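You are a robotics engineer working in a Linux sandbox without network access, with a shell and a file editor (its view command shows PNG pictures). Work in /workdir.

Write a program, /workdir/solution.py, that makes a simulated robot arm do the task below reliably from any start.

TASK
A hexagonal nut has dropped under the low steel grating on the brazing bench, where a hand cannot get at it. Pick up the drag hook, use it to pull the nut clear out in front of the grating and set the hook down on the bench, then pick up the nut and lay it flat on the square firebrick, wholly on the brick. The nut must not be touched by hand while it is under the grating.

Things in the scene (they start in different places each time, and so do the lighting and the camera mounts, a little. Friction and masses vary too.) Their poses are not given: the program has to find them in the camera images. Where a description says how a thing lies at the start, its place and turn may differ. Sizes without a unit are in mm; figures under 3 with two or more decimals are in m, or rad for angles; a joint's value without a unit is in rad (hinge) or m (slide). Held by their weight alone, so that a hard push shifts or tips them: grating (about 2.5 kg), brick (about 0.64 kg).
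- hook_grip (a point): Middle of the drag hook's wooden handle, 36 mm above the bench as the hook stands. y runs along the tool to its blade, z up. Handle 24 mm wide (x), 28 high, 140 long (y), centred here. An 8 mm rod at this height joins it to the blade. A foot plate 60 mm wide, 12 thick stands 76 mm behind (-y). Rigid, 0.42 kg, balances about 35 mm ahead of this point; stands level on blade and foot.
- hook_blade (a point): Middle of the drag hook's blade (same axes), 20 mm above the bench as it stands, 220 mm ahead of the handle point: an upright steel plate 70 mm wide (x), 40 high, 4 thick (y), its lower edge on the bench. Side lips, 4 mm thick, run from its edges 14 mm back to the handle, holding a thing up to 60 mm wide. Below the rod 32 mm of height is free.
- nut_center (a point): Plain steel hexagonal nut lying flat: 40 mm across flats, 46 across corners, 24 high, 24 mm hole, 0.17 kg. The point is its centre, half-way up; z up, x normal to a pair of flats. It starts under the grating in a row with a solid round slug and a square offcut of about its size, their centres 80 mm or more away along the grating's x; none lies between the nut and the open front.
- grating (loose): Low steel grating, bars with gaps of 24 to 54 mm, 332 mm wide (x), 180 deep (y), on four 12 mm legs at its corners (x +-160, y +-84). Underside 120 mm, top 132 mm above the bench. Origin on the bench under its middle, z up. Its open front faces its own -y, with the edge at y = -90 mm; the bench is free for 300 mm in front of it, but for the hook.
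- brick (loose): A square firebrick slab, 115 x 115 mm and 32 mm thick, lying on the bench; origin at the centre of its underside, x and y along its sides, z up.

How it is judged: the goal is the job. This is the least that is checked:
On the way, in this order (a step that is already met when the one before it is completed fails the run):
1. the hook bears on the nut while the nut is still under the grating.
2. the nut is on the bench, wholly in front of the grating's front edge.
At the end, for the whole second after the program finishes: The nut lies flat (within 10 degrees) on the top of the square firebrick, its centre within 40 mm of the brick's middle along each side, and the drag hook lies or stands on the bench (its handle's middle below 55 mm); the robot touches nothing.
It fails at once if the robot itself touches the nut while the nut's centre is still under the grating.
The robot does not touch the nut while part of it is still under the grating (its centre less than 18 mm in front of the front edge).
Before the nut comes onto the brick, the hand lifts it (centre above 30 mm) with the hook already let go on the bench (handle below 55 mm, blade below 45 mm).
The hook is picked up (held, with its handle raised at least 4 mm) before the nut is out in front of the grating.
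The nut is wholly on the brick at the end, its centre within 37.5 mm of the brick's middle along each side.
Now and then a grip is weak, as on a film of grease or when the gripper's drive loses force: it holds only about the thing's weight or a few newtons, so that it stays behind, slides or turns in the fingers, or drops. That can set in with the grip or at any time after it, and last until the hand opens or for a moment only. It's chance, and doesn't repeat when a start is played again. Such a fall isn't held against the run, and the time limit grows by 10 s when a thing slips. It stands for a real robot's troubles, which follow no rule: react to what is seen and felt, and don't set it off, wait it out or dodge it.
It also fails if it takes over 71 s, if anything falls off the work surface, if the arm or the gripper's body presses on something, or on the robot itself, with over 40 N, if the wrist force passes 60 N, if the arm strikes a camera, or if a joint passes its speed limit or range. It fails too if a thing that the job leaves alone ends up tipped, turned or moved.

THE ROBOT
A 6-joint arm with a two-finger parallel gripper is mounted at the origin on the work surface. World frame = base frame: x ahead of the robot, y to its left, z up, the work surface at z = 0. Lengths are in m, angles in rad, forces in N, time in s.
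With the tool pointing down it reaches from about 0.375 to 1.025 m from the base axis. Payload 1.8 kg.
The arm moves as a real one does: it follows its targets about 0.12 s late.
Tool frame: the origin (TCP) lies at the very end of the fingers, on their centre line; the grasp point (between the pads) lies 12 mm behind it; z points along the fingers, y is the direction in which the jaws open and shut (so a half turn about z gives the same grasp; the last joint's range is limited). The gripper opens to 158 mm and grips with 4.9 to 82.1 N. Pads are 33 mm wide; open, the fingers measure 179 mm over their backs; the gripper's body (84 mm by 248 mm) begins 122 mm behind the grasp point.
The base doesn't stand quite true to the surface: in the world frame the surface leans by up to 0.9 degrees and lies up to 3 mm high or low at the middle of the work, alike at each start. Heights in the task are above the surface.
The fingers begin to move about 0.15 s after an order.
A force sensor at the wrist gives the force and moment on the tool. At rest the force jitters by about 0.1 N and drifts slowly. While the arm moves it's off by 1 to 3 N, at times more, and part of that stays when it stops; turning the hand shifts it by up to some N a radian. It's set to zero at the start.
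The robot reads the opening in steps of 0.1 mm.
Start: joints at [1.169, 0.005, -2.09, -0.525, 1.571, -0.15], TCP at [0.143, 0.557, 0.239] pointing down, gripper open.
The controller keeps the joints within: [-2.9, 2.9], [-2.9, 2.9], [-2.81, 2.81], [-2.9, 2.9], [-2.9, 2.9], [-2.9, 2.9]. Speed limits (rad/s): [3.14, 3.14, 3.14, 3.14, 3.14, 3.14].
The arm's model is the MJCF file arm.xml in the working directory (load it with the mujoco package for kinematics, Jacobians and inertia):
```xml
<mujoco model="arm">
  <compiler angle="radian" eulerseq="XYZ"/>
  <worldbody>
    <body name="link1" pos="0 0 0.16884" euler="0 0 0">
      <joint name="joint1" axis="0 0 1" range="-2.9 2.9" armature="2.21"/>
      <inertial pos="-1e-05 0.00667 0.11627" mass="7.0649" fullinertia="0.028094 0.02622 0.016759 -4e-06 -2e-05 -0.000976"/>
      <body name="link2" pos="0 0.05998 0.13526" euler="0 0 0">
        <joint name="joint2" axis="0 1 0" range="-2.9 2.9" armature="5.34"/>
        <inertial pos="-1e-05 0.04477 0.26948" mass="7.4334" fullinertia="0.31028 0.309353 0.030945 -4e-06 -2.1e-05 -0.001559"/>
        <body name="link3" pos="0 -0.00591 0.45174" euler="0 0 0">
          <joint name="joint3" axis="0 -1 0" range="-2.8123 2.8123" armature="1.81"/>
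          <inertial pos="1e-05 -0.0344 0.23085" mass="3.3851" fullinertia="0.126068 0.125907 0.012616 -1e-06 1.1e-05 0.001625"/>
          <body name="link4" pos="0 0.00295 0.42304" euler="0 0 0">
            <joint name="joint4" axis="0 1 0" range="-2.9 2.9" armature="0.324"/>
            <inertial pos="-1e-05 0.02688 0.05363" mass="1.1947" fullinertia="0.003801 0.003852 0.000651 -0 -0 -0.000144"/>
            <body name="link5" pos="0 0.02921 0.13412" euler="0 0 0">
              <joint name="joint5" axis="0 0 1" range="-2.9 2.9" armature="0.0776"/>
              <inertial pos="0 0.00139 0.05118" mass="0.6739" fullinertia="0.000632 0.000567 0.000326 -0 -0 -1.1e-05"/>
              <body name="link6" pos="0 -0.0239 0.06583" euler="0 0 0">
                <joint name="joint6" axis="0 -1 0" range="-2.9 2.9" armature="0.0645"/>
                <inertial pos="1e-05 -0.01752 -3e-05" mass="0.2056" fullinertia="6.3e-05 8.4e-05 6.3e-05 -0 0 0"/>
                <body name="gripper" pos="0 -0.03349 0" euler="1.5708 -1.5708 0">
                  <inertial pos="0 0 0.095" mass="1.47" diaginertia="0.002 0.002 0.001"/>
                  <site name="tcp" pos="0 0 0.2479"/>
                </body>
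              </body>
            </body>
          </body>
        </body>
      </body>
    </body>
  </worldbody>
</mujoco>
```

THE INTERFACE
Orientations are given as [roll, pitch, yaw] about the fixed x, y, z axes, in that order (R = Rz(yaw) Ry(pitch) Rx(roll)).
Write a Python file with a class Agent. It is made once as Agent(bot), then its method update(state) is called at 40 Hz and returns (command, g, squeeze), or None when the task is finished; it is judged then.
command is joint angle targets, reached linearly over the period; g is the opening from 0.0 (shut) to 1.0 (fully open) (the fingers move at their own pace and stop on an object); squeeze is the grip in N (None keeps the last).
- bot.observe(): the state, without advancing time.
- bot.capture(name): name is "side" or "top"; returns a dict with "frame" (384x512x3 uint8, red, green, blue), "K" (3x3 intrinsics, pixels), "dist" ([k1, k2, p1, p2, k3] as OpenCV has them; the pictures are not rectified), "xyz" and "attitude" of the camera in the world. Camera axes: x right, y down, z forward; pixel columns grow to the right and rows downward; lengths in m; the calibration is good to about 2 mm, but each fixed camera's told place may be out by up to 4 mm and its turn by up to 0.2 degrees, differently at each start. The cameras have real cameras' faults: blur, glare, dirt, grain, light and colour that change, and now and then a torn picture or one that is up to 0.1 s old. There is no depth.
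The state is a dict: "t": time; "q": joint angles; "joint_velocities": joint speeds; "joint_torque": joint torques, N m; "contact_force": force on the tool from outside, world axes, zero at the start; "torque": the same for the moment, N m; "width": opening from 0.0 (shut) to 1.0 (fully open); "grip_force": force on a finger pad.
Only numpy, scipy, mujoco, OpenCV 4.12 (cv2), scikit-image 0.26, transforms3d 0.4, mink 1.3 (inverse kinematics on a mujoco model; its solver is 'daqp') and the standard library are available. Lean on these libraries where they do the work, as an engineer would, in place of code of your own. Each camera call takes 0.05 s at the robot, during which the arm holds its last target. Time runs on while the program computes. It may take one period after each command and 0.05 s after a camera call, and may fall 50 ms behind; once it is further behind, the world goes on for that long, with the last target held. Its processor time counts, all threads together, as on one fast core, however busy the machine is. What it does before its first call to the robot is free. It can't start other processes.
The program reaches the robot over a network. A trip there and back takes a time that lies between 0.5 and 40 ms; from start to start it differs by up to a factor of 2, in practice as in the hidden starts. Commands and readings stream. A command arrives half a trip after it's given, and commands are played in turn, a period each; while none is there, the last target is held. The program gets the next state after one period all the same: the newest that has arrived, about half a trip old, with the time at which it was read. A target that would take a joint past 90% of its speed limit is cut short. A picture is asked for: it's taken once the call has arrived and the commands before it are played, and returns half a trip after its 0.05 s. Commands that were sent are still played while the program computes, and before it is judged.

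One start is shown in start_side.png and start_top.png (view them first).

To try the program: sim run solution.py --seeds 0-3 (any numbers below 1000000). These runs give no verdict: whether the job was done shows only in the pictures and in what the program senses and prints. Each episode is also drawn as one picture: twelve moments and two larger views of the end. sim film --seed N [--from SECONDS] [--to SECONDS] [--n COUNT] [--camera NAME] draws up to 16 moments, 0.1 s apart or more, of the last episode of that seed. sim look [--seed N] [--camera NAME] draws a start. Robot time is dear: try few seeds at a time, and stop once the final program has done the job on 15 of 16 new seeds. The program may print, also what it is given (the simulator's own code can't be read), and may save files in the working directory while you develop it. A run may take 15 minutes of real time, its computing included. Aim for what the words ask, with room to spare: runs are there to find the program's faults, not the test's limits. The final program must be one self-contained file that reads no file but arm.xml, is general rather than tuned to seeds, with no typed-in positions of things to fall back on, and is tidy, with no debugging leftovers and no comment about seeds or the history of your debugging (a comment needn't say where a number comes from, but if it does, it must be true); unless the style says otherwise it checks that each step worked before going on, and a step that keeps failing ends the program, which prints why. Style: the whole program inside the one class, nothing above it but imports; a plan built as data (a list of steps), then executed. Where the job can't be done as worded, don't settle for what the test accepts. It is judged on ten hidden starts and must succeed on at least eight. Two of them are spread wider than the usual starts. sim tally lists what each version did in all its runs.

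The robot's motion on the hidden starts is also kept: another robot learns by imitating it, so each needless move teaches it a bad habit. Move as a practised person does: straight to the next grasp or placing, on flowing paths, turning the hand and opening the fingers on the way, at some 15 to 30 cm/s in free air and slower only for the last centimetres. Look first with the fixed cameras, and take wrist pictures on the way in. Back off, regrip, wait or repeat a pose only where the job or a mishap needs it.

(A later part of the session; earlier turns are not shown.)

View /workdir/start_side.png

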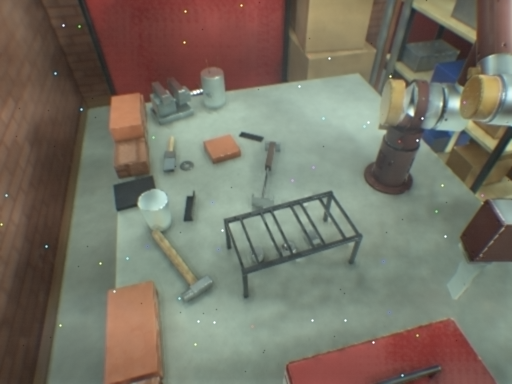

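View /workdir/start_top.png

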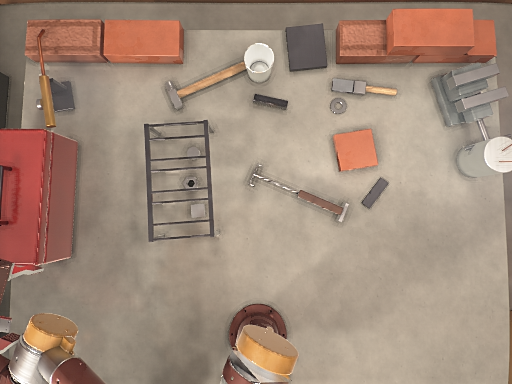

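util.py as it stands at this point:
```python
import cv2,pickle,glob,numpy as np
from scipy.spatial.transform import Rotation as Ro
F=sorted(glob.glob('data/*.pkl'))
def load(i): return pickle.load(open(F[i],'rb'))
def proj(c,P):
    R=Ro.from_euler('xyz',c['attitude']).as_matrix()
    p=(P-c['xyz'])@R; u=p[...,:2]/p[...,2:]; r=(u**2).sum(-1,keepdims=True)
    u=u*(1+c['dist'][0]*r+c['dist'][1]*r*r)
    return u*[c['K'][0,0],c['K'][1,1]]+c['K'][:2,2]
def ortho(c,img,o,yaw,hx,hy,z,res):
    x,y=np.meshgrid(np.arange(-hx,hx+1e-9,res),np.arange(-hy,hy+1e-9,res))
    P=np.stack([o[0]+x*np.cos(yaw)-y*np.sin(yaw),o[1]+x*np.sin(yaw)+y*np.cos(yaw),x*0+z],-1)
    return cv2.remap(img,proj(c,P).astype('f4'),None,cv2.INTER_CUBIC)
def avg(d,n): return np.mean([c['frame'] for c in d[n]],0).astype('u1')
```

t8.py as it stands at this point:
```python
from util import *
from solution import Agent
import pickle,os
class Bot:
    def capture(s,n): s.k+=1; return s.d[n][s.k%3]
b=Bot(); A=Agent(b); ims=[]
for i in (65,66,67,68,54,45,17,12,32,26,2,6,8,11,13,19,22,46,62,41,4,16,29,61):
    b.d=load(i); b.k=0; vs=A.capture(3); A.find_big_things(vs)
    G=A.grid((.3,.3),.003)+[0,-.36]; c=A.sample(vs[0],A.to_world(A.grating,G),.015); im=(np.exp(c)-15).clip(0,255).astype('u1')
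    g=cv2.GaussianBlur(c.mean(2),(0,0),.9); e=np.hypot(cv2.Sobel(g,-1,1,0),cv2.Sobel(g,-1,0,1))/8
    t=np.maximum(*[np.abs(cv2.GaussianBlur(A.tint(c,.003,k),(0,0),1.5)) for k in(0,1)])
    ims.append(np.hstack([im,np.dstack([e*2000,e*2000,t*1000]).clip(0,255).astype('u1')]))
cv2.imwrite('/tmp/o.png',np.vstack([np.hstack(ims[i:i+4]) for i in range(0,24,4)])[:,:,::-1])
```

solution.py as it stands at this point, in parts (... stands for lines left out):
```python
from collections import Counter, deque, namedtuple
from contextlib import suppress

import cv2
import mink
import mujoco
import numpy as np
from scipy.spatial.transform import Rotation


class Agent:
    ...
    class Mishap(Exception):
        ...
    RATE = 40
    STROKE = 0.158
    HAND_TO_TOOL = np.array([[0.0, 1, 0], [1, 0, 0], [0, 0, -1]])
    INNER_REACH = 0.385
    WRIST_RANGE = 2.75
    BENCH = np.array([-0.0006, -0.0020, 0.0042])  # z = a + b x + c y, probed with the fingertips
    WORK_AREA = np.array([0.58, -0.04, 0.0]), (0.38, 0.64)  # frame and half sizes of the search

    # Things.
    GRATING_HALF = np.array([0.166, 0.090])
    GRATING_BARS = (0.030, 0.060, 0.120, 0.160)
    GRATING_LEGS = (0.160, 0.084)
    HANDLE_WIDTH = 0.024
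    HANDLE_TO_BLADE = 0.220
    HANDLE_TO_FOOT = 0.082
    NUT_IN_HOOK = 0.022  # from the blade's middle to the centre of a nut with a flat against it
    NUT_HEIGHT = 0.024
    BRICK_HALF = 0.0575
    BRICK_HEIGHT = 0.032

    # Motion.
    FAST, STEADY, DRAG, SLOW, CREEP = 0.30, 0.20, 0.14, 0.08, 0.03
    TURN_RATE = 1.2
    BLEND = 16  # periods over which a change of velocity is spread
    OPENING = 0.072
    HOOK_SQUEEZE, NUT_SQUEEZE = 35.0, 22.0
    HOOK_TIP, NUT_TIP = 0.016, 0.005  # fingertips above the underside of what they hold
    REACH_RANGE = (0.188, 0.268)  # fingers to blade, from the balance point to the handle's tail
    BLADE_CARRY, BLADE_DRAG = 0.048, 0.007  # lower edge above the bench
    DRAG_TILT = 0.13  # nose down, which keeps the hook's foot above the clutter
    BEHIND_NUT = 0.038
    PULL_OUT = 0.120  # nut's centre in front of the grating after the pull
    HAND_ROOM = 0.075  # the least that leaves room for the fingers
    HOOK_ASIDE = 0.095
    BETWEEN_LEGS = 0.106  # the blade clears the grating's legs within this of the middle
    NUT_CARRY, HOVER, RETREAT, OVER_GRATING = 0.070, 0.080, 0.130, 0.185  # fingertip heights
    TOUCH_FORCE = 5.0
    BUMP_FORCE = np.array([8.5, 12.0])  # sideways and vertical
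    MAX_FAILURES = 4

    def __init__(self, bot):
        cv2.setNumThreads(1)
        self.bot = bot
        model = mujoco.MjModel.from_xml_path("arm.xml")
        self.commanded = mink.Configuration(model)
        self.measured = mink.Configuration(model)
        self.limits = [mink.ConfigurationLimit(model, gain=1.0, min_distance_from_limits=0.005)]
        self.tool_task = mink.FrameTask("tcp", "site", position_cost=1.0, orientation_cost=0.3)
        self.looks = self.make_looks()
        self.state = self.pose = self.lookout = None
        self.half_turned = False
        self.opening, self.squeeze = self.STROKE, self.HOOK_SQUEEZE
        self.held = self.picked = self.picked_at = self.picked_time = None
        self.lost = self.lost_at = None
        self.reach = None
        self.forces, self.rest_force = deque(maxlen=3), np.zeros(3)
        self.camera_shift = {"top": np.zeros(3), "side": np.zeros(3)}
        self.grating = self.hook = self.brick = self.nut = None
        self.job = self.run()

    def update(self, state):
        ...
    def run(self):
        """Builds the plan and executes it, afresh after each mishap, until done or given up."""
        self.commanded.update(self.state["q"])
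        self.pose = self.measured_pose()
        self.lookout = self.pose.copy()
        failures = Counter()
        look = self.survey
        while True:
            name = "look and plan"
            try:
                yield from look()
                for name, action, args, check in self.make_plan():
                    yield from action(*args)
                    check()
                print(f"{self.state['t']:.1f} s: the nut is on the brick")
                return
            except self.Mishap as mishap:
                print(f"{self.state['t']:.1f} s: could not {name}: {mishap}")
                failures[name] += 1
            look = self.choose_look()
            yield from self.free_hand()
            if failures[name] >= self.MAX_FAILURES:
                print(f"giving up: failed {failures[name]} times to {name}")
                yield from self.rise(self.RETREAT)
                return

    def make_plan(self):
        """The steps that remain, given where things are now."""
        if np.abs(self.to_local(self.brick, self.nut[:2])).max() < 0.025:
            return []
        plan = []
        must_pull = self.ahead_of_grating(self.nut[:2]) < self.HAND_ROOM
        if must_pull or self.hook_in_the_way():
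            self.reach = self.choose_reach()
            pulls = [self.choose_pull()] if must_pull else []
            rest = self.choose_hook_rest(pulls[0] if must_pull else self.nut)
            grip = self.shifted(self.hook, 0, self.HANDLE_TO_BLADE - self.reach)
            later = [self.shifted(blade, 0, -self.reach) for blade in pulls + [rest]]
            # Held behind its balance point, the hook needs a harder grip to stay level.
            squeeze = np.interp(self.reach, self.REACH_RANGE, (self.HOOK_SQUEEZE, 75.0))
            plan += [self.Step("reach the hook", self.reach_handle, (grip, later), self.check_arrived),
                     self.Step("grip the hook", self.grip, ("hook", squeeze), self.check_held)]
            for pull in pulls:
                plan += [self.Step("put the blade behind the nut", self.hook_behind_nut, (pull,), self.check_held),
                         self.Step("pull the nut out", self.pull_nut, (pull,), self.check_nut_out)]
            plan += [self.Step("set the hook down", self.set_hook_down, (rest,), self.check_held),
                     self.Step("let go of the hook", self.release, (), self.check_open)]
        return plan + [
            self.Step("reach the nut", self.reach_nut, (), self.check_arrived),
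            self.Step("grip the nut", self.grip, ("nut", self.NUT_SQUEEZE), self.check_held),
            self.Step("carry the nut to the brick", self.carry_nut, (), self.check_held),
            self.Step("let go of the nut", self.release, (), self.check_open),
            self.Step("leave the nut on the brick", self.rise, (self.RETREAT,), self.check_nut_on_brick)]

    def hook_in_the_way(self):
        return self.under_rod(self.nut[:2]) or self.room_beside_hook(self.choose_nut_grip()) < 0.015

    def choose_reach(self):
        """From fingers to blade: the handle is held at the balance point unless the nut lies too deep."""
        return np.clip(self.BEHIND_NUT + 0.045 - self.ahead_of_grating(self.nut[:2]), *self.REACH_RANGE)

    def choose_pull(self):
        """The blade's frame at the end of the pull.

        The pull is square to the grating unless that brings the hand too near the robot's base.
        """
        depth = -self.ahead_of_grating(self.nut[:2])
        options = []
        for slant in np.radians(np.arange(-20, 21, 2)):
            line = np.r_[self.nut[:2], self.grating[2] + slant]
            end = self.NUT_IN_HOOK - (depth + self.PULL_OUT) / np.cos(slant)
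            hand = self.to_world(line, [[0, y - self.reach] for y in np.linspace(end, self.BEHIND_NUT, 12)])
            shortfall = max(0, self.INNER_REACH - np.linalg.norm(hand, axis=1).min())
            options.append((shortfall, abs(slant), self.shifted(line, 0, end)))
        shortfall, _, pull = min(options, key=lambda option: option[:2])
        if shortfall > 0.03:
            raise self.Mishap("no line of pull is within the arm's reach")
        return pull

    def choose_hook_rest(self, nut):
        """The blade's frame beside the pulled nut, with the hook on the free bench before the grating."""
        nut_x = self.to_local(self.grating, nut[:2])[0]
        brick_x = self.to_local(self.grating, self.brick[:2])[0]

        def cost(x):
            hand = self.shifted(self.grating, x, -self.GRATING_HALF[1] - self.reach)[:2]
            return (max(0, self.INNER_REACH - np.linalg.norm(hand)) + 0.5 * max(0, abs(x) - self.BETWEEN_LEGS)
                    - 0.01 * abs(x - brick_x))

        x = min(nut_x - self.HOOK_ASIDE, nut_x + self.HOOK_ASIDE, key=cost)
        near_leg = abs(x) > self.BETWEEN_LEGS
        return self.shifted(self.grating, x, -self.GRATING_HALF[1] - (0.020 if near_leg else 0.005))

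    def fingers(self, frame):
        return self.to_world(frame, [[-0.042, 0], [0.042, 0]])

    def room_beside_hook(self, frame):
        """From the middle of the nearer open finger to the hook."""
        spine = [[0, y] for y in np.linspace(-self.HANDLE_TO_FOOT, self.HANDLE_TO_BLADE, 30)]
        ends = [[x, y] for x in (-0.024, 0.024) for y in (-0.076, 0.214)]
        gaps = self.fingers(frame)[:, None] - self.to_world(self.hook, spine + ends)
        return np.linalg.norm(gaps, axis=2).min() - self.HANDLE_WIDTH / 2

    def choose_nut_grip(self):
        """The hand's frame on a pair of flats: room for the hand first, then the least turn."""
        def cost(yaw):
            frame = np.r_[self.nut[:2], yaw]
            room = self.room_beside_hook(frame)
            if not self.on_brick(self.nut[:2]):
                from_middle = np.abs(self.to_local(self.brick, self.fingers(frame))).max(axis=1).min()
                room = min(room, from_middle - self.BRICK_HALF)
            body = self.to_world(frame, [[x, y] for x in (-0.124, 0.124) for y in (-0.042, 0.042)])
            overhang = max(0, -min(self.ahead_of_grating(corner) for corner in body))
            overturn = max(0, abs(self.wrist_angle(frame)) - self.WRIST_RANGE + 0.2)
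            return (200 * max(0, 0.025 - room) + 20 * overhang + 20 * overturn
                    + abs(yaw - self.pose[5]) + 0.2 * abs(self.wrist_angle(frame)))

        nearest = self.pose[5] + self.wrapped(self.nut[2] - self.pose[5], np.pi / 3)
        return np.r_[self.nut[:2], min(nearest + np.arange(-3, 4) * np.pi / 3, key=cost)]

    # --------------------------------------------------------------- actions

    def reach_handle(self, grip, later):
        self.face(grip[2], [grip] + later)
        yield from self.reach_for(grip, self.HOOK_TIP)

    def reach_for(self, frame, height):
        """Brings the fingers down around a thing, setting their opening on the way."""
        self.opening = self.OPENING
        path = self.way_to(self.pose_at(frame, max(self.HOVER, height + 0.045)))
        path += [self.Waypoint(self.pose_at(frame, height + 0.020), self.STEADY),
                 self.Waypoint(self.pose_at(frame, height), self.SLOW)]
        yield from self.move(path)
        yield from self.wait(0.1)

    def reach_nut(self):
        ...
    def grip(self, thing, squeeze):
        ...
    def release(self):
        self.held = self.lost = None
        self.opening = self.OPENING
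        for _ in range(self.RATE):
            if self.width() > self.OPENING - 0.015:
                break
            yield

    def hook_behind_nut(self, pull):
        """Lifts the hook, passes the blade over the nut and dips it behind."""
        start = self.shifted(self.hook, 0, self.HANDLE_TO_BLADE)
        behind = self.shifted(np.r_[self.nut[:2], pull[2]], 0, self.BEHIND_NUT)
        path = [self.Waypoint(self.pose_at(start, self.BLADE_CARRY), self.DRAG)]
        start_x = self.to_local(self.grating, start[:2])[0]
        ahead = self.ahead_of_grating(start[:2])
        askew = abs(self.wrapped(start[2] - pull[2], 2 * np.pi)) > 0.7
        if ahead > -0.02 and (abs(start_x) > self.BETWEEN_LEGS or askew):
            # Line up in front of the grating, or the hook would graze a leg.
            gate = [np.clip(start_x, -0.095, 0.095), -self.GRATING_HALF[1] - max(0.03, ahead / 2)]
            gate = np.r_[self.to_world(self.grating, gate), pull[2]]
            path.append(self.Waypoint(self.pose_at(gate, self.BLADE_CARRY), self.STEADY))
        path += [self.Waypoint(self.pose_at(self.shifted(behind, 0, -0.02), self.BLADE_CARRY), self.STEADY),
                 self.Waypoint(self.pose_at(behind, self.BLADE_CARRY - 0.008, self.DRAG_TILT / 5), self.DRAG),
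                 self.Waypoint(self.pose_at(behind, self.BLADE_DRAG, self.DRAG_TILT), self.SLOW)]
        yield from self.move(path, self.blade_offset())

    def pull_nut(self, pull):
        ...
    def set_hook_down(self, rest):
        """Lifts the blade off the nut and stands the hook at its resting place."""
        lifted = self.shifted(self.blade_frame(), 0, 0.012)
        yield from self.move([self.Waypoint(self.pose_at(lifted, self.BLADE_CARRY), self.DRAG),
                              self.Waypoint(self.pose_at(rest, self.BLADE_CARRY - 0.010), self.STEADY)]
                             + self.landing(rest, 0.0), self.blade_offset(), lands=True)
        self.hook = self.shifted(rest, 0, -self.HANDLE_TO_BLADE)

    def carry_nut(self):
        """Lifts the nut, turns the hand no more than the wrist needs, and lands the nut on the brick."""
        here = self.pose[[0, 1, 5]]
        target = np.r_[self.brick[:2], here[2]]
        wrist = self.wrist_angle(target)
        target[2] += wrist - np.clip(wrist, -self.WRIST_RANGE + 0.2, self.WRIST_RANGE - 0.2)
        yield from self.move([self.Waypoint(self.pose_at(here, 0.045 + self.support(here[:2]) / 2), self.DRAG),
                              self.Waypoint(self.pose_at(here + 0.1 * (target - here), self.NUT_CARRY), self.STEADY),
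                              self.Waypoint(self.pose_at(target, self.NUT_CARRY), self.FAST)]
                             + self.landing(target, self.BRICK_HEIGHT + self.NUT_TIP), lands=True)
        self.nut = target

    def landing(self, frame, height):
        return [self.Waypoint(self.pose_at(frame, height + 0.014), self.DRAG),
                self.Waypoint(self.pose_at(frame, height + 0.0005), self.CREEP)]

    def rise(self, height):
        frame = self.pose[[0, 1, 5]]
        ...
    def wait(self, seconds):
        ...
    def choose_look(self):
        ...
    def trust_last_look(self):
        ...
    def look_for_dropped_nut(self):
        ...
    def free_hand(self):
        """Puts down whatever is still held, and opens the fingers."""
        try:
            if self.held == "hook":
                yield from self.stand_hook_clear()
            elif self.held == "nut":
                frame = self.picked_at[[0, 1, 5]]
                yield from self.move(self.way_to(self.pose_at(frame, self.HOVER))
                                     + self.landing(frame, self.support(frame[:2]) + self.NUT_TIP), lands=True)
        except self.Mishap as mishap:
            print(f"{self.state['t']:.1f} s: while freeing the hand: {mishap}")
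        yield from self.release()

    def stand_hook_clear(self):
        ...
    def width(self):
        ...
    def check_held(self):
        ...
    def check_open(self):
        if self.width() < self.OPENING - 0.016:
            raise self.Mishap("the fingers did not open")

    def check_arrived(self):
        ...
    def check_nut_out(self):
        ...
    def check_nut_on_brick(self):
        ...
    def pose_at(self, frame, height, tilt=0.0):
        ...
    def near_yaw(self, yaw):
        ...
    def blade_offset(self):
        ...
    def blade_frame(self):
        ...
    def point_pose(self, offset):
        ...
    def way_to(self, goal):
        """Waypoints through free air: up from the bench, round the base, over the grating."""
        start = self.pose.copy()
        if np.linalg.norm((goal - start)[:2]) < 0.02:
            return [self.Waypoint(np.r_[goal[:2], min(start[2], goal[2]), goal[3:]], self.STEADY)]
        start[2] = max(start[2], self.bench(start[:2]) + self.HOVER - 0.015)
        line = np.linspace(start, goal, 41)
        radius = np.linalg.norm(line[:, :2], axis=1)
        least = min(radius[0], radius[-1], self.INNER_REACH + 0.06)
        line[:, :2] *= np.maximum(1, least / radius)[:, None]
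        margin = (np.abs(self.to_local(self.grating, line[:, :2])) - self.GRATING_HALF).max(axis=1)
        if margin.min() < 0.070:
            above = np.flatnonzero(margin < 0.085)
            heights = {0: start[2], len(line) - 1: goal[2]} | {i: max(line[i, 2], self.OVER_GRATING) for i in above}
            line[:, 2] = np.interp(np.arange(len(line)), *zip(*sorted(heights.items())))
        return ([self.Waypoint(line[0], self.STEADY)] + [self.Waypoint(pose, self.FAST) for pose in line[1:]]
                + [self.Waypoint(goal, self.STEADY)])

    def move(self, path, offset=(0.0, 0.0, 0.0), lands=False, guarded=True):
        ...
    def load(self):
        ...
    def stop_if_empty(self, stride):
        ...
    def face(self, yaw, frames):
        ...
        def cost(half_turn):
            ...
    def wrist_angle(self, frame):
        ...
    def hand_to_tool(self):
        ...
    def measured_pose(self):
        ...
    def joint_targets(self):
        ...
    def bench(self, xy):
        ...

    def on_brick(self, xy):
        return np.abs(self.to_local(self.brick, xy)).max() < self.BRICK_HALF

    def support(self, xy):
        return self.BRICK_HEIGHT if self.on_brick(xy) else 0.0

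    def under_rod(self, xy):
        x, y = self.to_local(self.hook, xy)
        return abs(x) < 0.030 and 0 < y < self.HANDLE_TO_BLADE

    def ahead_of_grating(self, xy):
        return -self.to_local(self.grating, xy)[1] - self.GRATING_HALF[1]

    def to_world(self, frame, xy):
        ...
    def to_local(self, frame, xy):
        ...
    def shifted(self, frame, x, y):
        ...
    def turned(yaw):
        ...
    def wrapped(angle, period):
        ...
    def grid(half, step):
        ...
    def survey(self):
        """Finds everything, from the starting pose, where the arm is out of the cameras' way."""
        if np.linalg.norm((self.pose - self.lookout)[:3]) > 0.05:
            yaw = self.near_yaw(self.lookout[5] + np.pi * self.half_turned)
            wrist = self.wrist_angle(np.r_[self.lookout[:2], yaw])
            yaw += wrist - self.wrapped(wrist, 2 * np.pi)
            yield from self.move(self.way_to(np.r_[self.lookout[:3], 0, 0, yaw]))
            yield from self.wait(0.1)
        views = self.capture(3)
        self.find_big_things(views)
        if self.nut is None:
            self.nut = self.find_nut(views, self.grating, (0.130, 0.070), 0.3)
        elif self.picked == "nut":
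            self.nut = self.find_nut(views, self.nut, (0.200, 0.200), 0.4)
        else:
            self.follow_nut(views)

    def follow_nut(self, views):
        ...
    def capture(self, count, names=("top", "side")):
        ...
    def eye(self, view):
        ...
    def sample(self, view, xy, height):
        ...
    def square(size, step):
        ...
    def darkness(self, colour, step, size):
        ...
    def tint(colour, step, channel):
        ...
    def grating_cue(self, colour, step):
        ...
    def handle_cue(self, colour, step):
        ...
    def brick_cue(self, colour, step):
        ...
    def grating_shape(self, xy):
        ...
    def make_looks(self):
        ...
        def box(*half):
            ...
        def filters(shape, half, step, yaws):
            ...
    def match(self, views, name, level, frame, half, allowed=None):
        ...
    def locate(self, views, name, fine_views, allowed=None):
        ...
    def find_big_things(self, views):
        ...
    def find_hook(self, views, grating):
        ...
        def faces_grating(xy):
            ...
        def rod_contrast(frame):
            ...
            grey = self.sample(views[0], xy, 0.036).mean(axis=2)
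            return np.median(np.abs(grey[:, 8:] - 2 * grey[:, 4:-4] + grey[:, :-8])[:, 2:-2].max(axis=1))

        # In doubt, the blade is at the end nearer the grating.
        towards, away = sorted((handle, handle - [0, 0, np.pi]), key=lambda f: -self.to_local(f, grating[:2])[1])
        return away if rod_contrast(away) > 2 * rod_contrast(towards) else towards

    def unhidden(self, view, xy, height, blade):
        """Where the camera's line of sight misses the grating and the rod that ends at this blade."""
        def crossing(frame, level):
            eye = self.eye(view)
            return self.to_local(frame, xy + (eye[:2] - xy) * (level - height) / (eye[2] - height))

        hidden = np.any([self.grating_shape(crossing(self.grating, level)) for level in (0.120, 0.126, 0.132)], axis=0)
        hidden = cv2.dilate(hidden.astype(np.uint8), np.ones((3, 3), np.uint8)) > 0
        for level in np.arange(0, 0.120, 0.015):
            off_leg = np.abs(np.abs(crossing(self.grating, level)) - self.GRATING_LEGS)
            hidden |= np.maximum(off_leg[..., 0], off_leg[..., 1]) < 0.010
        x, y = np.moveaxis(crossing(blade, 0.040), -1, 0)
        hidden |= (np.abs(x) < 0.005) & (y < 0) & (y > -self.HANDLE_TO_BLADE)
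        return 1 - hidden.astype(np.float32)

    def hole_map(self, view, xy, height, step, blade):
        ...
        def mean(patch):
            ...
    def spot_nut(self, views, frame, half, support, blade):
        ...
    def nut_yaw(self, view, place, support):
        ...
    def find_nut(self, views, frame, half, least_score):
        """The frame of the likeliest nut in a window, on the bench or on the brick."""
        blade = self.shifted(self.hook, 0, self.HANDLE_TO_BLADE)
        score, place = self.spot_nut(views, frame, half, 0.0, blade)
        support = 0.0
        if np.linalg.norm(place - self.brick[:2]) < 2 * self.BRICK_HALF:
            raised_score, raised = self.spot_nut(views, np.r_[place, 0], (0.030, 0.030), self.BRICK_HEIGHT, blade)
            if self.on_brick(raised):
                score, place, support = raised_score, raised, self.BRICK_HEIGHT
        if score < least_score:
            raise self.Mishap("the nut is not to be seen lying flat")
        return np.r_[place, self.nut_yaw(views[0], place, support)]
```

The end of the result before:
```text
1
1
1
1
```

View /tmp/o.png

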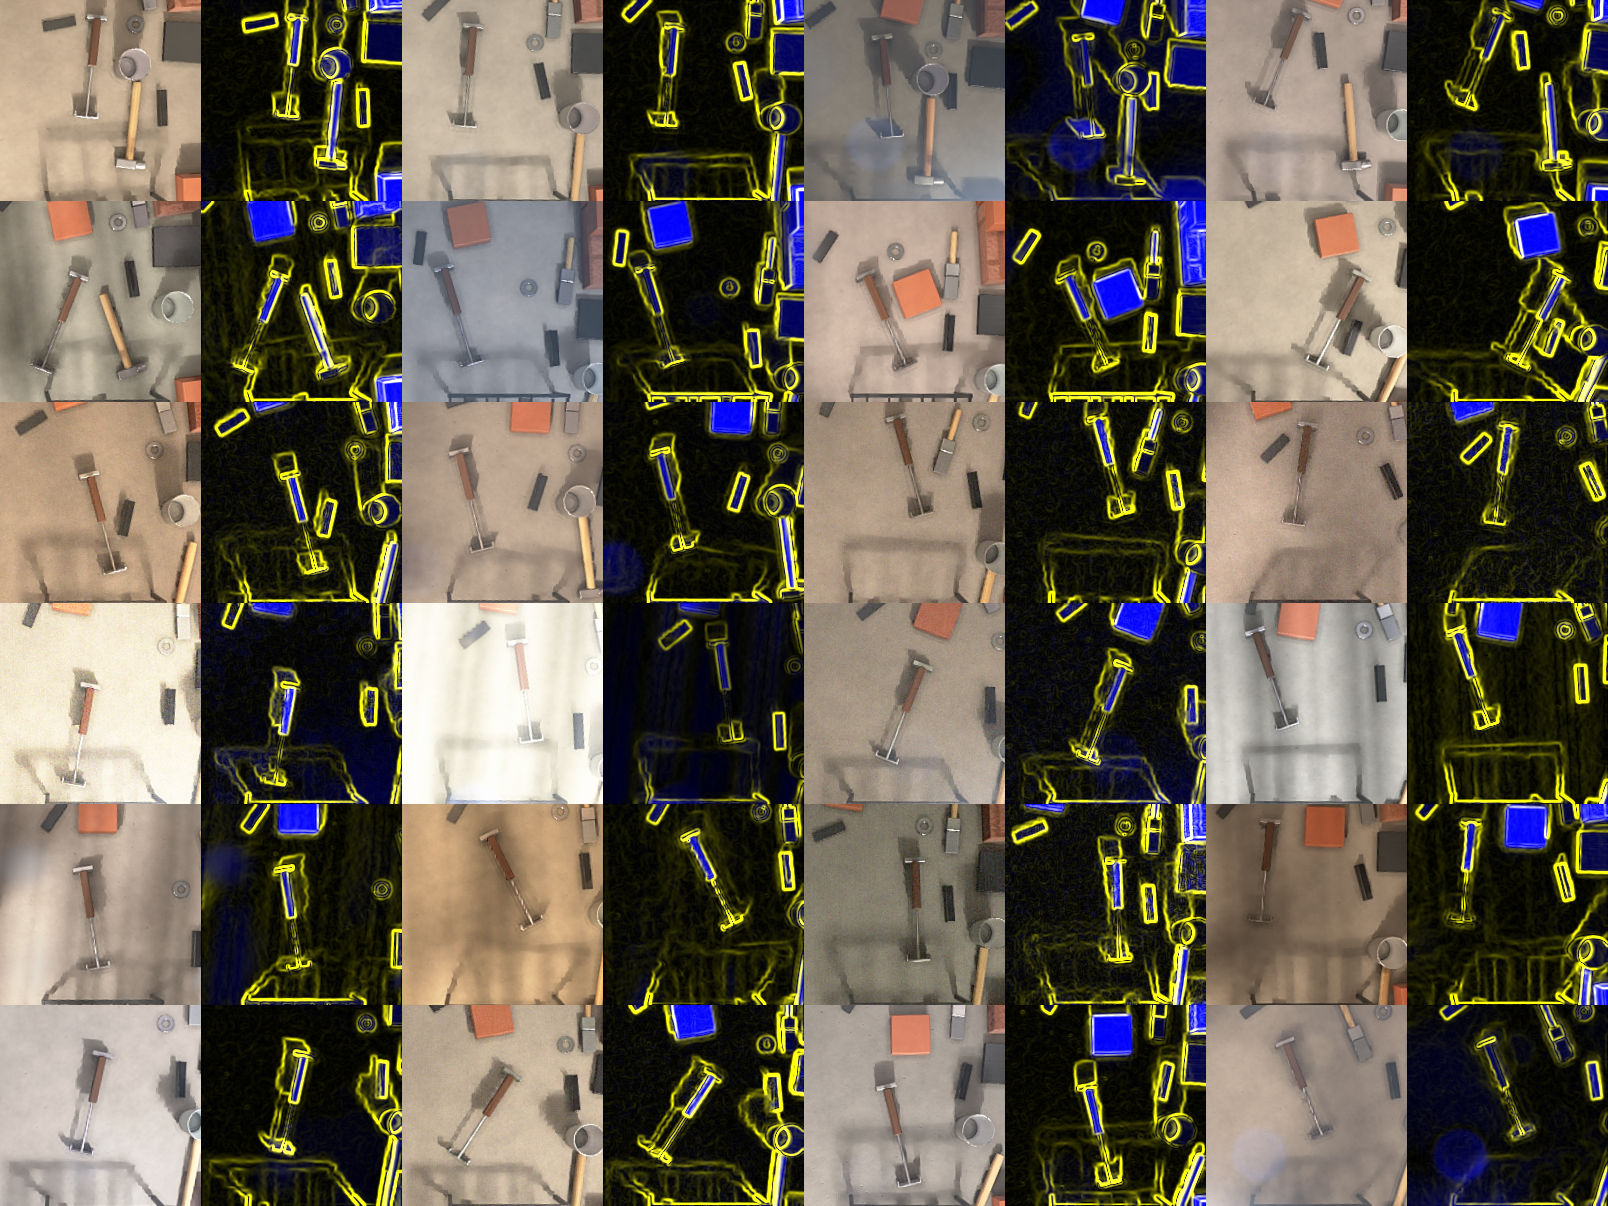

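```bash
cd /workdir; python - <<'E'
from util import *
from solution import Agent
class Bot:
    def capture(s,n): s.k+=1; return s.d[n][s.k%3]
b=Bot(); A=Agent(b); b.d=load(65); b.k=0; vs=A.capture(3); A.find_big_things(vs); R=[]
for c,Z in(([.09,-.44],(.07,.085,.1,.115,.13)),([.09,-.19],(.01,.02,.03,.04,.05))):
  for v in vs:
    r=[]
    for z in Z:
        im=(np.exp(A.sample(v,A.to_world(A.grating,A.grid((.1,.1),.001)+c),z))-15).clip(0,255).astype('u1')
        for k in(50,100,150): cv2.line(im,(0,k),(200,k),(0,255,0))
        cv2.putText(im,str(z),(2,14),0,.5,(0,0,255)); r.append(im)
    R.append(np.hstack(r))
cv2.imwrite('/tmp/o.png',np.vstack(R)[:,:,::-1])
E
```

View /tmp/o.png

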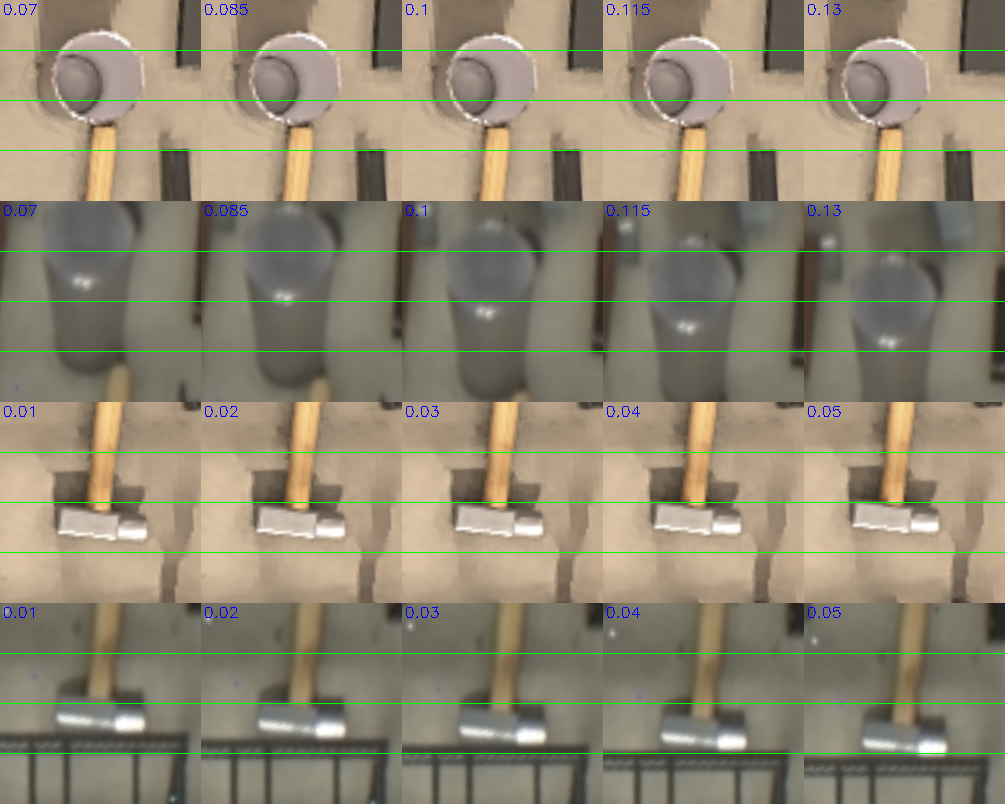

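```bash
cd /workdir; cp solution.py v23.py; python - <<'E'
s=open('solution.py').read()
def rep(a,b,n=1):
    global s
    assert s.count(a)==n,(s.count(a),a); s=s.replace(a,b)
def sub(a,z,b):
    global s
    i=s.index(a); j=s.index(z,i); s=s[:i]+b+s[j:]
rep("    HANDLE_WIDTH = 0.024\n","")
rep("    HANDLE_TO_FOOT = 0.082\n",'''    HOOK_OUTLINE = np.array([[x, y] for x in (-0.033, -0.016, 0.016, 0.033) for y in (0.0, -0.012, -0.296)]
                            + [[0.0, y] for y in np.linspace(0, -0.300, 16)])  # in the blade's frame
''')
rep("    BRICK_HEIGHT = 0.032\n",'''    BRICK_HEIGHT = 0.032
    LOW_CLUTTER, TALL_CLUTTER = 0.015, 0.115  # heights of the other things on the bench
    MAP_STEP = 0.003
''')
rep("    OPENING = 0.072\n",'    OPENINGS = {"hook": 0.056, "nut": 0.068}\n')
rep("0.048, 0.007","0.050, 0.007"); rep("DRAG_TILT = 0.13","DRAG_TILT = 0.14")
rep("    PULL_OUT = 0.120  # nut's centre in front of the grating after the pull\n","    PULL_OUT = (0.120, 0.095)  # nut's centre in front of the grating after a full and a short pull\n")
rep("    HOOK_ASIDE = 0.095\n","    HOOK_ASIDE = 0.085  # from the nut to the hook at rest\n")
rep("NUT_CARRY, HOVER, RETREAT, OVER_GRATING = 0.070, 0.080, 0.130, 0.185","OVER_HOOK, OVER_CLUTTER, OVER_GRATING = 0.072, 0.135, 0.185")
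rep("self.RETREAT","self.OVER_CLUTTER",2)
rep("        self.opening, self.squeeze = self.STROKE, self.HOOK_SQUEEZE\n","        self.opening = self.open_gap = self.STROKE\n        self.squeeze = self.HOOK_SQUEEZE\n")
rep("self.brick = self.nut = None","self.brick = self.nut = self.clutter = None")
rep("rest = self.choose_hook_rest(pulls[0] if must_pull else self.nut)",'''if must_pull:
                rest = self.choose_hook_rest(pulls[0], self.shifted(pulls[0], 0, -self.NUT_IN_HOOK))
            else:
                rest = self.choose_hook_rest(self.standing_blade(), self.nut)''')
sub("    def choose_pull","    def choose_nut_grip",'''    def choose_pull(self):
        """The blade's frame at the end of the pull.

        The pull is square to the grating unless that brings the hand too near the robot's base,
        or the blade or the hook's foot too near other things.
        """
        depth = -self.ahead_of_grating(self.nut[:2])
        options = []
        for out, slant in product(self.PULL_OUT, np.radians(np.arange(-20, 21, 2))):
            line = np.r_[self.nut[:2], self.grating[2] + slant]
            end = self.NUT_IN_HOOK - (depth + out) / np.cos(slant)
            hand = self.to_world(line, [[0, y - self.reach] for y in np.linspace(end, self.BEHIND_NUT, 12)])
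            shortfall = max(0, self.INNER_REACH - np.linalg.norm(hand, axis=1).min())
            blade = self.to_world(line, self.grid((0.036, 0.054), 0.009) + [0, end + 0.020])
            foot = self.to_world(line, self.grid((0.036, 0.063), 0.009) + [0, end - 0.245])
            clutter = self.clutter_at(blade).mean() + self.clutter_at(foot, tall=True).mean()
            cost = 100 * shortfall + 12 * slant ** 2 + 3 * clutter + 6 * (self.PULL_OUT[0] - out)
            options.append((cost, shortfall, self.shifted(line, 0, end)))
        _, shortfall, pull = min(options, key=lambda option: option[0])
        if shortfall > 0.03:
            raise self.Mishap("no line of pull is within the arm's reach")
        return pull

    def choose_hook_rest(self, start, nut):
        """The blade's frame for standing the hook on bare bench, clear of the nut, with little travel."""
        x, ahead, turn = (axis.ravel() for axis in np.meshgrid(
            np.arange(-0.24, 0.25, 0.015), (0.015, 0.03, 0.06, 0.10, 0.14, 0.18, 0.22), np.linspace(-0.45, 0.45, 7)))
        places = self.to_world(self.grating, np.c_[x, -self.GRATING_HALF[1] - ahead])
        rests = np.c_[places, start[2] + self.wrapped(self.grating[2] + turn - start[2], 2 * np.pi)]

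        def laid_out(frames, points):
            turns = np.moveaxis(self.turned(frames[:, 2]), -1, 0)
            return frames[:, None, :2] + np.einsum("nij,pj->npi", turns, points)

        outline = laid_out(rests, self.HOOK_OUTLINE)
        fingers = laid_out(rests, [[-0.034, -self.reach], [0.034, -self.reach]])
        hand = fingers.mean(axis=1)
        wanting = (np.maximum(0, self.HOOK_ASIDE - np.linalg.norm(outline - nut[:2], axis=2).min(axis=1))
                   + np.maximum(0, self.INNER_REACH - np.linalg.norm(hand, axis=1))
                   + np.maximum(0, 0.012 - self.ahead_of_grating(outline).min(axis=1)))
        clutter = self.clutter_at(np.concatenate([outline, fingers], axis=1), tall=True).mean(axis=1)
        for share in (0.33, 0.67):
            passing = laid_out(start + share * (rests - start), self.HOOK_OUTLINE)
            clutter += 0.2 * self.clutter_at(passing, tall=True).mean(axis=1)
        travel = (np.linalg.norm(hand - self.shifted(start, 0, -self.reach)[:2], axis=1)
                  + np.linalg.norm(hand - nut[:2], axis=1) + 0.2 * np.abs(rests[:, 2] - start[2]))
        return rests[np.argmin(100 * wanting + 8 * clutter + travel)]

    def fingers(self, frame):
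        """Points on the tips of the two fingers, opened for the nut."""
        return self.to_world(frame, [[x, y] for x in (-0.042, 0.042) for y in (-0.012, 0, 0.012)])

    def room_beside_hook(self, frame):
        gaps = self.fingers(frame)[:, None] - self.to_world(self.standing_blade(), self.HOOK_OUTLINE)
        return np.linalg.norm(gaps, axis=2).min() - 0.012

''')
rep("from contextlib import suppress\n","from contextlib import suppress\nfrom itertools import product\n")
rep("self.choose_nut_grip()) < 0.015","self.choose_nut_grip()) < 0.008")
rep('''            return (200 * max(0, 0.025 - room) + 20 * overhang + 20 * overturn
''','''            clutter = self.clutter_at(self.fingers(frame)).mean()
            return (200 * max(0, 0.016 - room) + 4 * clutter + 20 * overhang + 20 * overturn
''')
rep("max(0, -min(self.ahead_of_grating(corner) for corner in body))","max(0, -self.ahead_of_grating(body).min())")
rep("self.to_local(self.grating, xy)[1] - self.GRATING_HALF[1]","self.to_local(self.grating, xy)[..., 1] - self.GRATING_HALF[1]")
sub("        yield from self.reach_for(grip,","    def hook_behind_nut",'''        yield from self.reach_for("hook", grip, self.HOOK_TIP)

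    def reach_nut(self):
        yield from self.reach_for("nut", self.choose_nut_grip(), self.support(self.nut[:2]) + self.NUT_TIP)

    def reach_for(self, thing, frame, height):
        """Brings the fingers down around a thing, setting their opening on the way."""
        self.opening = self.open_gap = self.OPENINGS[thing]
        short_hop = np.linalg.norm(frame[:2] - self.pose[:2]) < 0.25
        path = self.way_to(self.pose_at(frame, self.OVER_HOOK if short_hop else self.OVER_CLUTTER))
        path += [self.Waypoint(self.pose_at(frame, height + 0.020), self.STEADY),
                 self.Waypoint(self.pose_at(frame, height), self.SLOW)]
        yield from self.move(path)
        yield from self.wait(0.1)

    def grip(self, thing, squeeze):
        self.rest_force = np.mean(self.forces, axis=0)
        self.opening, self.squeeze = 0.0, squeeze
        widths = []
        while len(widths) < 1.2 * self.RATE:
            yield
            widths.append(self.width())
            if len(widths) > 10 and widths[-1] < self.open_gap - 0.010 and np.ptp(widths[-4:]) < 0.0004:
                break
        self.held = self.picked = thing
        self.picked_at, self.picked_time = self.pose.copy(), self.state["t"]

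    def release(self):
        self.held = self.lost = None
        self.opening = self.open_gap
        for _ in range(self.RATE):
            if self.width() > self.open_gap - 0.012:
                break
            yield

''')
rep("self.width() < self.OPENING - 0.016","self.width() < self.open_gap - 0.013")
rep("            self.opening = self.OPENING\n","            self.opening = self.open_gap\n")
rep("start = self.shifted(self.hook, 0, self.HANDLE_TO_BLADE)","start = self.standing_blade()")
rep("blade = self.shifted(self.hook, 0, self.HANDLE_TO_BLADE)","blade = self.standing_blade()")
rep("    def under_rod(",'''    def standing_blade(self):
        return self.shifted(self.hook, 0, self.HANDLE_TO_BLADE)

    def under_rod(''')
rep("self.BLADE_CARRY - 0.010), self.STEADY)]","self.BLADE_CARRY - 0.005), self.STEADY)]")
rep('''        yield from self.move([self.Waypoint(self.pose_at(here, 0.045 + self''','''        height = self.OVER_CLUTTER if self.clutter_on_way(here[:2], target[:2]) else self.OVER_HOOK
        yield from self.move([self.Waypoint(self.pose_at(here, 0.045 + self''')
rep("here + 0.1 * (target - here), self.NUT_CARRY)","here + 0.12 * (target - here), height)")
rep("target, self.NUT_CARRY)","target, height)")
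rep("    def landing(",'''    def clutter_on_way(self, start, end):
        """Whether anything but the brick stands in the strip that the fingers sweep between two places."""
        (dx, dy), length = end - start, np.linalg.norm(end - start)
        strip = self.to_world(np.r_[(start + end) / 2, np.arctan2(dy, dx)], self.grid((length / 2, 0.042), 0.006))
        off_brick = np.abs(self.to_local(self.brick, strip)).max(axis=-1) > self.BRICK_HALF + 0.045
        off_nut = np.linalg.norm(strip - start, axis=-1) > 0.080
        return (self.clutter_at(strip[off_brick & off_nut], tall=True) > 0.8).sum() > 8

    def landing(''')
rep("self.pose_at(frame, self.HOVER))","self.pose_at(frame, self.OVER_CLUTTER))")
rep("self.HOVER - 0.015)","self.OVER_HOOK - 0.007)")
rep("        self.find_big_things(views)\n","        self.find_big_things(views)\n        self.map_clutter(views[0])\n")
rep("    def unhidden(",'''    def map_clutter(self, view):
        """Maps, from 0 to 1, where sharp edges or colour show something other than the hook on the bench."""
        frame, half = self.WORK_AREA
        xy = self.to_world(frame, self.grid(half, self.MAP_STEP))
        colour = self.sample(view, xy, self.LOW_CLUTTER)
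        grey = cv2.GaussianBlur(colour.mean(axis=2), (0, 0), 0.9)
        edges = np.hypot(cv2.Sobel(grey, -1, 1, 0), cv2.Sobel(grey, -1, 0, 1))
        tint = cv2.blur(np.maximum(self.tint(colour, self.MAP_STEP, 0), self.tint(colour, self.MAP_STEP, 1)), (5, 5))
        clutter = np.clip(np.maximum(3 * edges / np.percentile(edges, 97) - 1, 10 * tint - 1.5), 0, 1)
        for cell in self.map_cells(self.to_world(self.standing_blade(), self.HOOK_OUTLINE)):
            cv2.circle(clutter, cell.tolist(), round(0.026 / self.MAP_STEP), 0, -1)
        margin = cv2.getStructuringElement(cv2.MORPH_ELLIPSE, (9, 9))
        self.clutter = cv2.dilate(cv2.blur(clutter, (3, 3)), margin), self.eye(view)

    def map_cells(self, xy):
        frame, half = self.WORK_AREA
        return np.rint((self.to_local(frame, xy) + half) / self.MAP_STEP).astype(int)

    def clutter_at(self, xy, tall=False):
        """The map's value at these places; with tall, also where a tall thing's top there would show."""
        values, eye = self.clutter
        places = [xy]
        if tall:
            places.append(xy + (xy - eye[:2]) * (self.TALL_CLUTTER - self.LOW_CLUTTER) / (eye[2] - self.TALL_CLUTTER))
        cells = np.clip(self.map_cells(places), 0, np.subtract(values.shape[::-1], 1))
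        return values[cells[..., 1], cells[..., 0]].max(axis=0)

    def unhidden(''')
open('solution.py','w').write(s)
E
awk 'length>120' solution.py; grep -n "HOVER\|OPENING\b\|NUT_CARRY" solution.py
cat > t9.py <<'E'
from util import *
from solution import Agent
import time,sys
class Bot:
    def capture(s,n): s.k+=1; return s.d[n][s.k%3]
b=Bot(); A=Agent(b); ims=[]
order=[65,66,67,68,54,45,17,12,32,26,1,62,63,14,21,3]; order+=[i for i in range(65) if i not in order]
for i in order:
    b.d=load(i); b.k=0; A.nut=None; A.state=b.d['st']; A.commanded.update(A.state['q']); A.pose=None; A.pose=A.measured_pose(); A.lookout=A.pose.copy()
    list(A.survey()); t=time.time(); P=A.make_plan(); t=time.time()-t
    pull=P[2].args[0]; rest=P[4].args[0]; v=A.capture(3)[0]
    G=A.grid((.27,.29),.0022)+[0,-.31]; W=A.to_world(A.grating,G); im=(np.exp(A.sample(v,W,.015))-15).clip(0,255)
    im[...,2]=np.maximum(im[...,2]*0.8,255*A.clutter_at(W)); im[...,1]*=1-.4*A.clutter_at(W); im=im.astype('u1')
    px=lambda w:((A.to_local(A.grating,w)-G[0,0])/.0022).round().astype('i4')
    H=[[-.035,0],[.035,0],[0,0],[0,-.296],[-.03,-.296],[.03,-.296]]
    cv2.polylines(im,[px(A.to_world(pull,H))],False,(255,255,0)); cv2.polylines(im,[px(A.to_world(rest,H))],False,(0,255,0),2)
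    A.nut=A.shifted(pull,0,-.022)+[0,0,np.pi/2]; A.hook=A.shifted(rest,0,-.22); A.pose=np.r_[A.shifted(rest,0,-.188)[:2],.016,0,0,rest[2]]; A.pose[5]=A.wrapped(A.pose[5],2*np.pi)
    for _ in range(30): A.joint_targets()
    g=A.choose_nut_grip(); cv2.circle(im,px(g[:2]).tolist(),9,(255,0,0))
    for p in A.fingers(g): cv2.circle(im,px(p).tolist(),2,(255,0,0),-1)
    cv2.putText(im,f"{i} {np.degrees(pull[2]-A.grating[2]):.0f} {'HIGH' if A.clutter_on_way(g[:2],A.brick[:2]) else ''} {t:.2f}",(2,14),0,.5,(0,0,0),2); ims.append(im)
ims+=[ims[0]*0]*11
for k in(0,1): cv2.imwrite(f'/tmp/o{k}.png',np.vstack([np.hstack(ims[i:i+8]) for i in range(40*k,40*k+40-8*k,8)])[:,:,::-1])
E
python t9.py
```

View /tmp/o0.png

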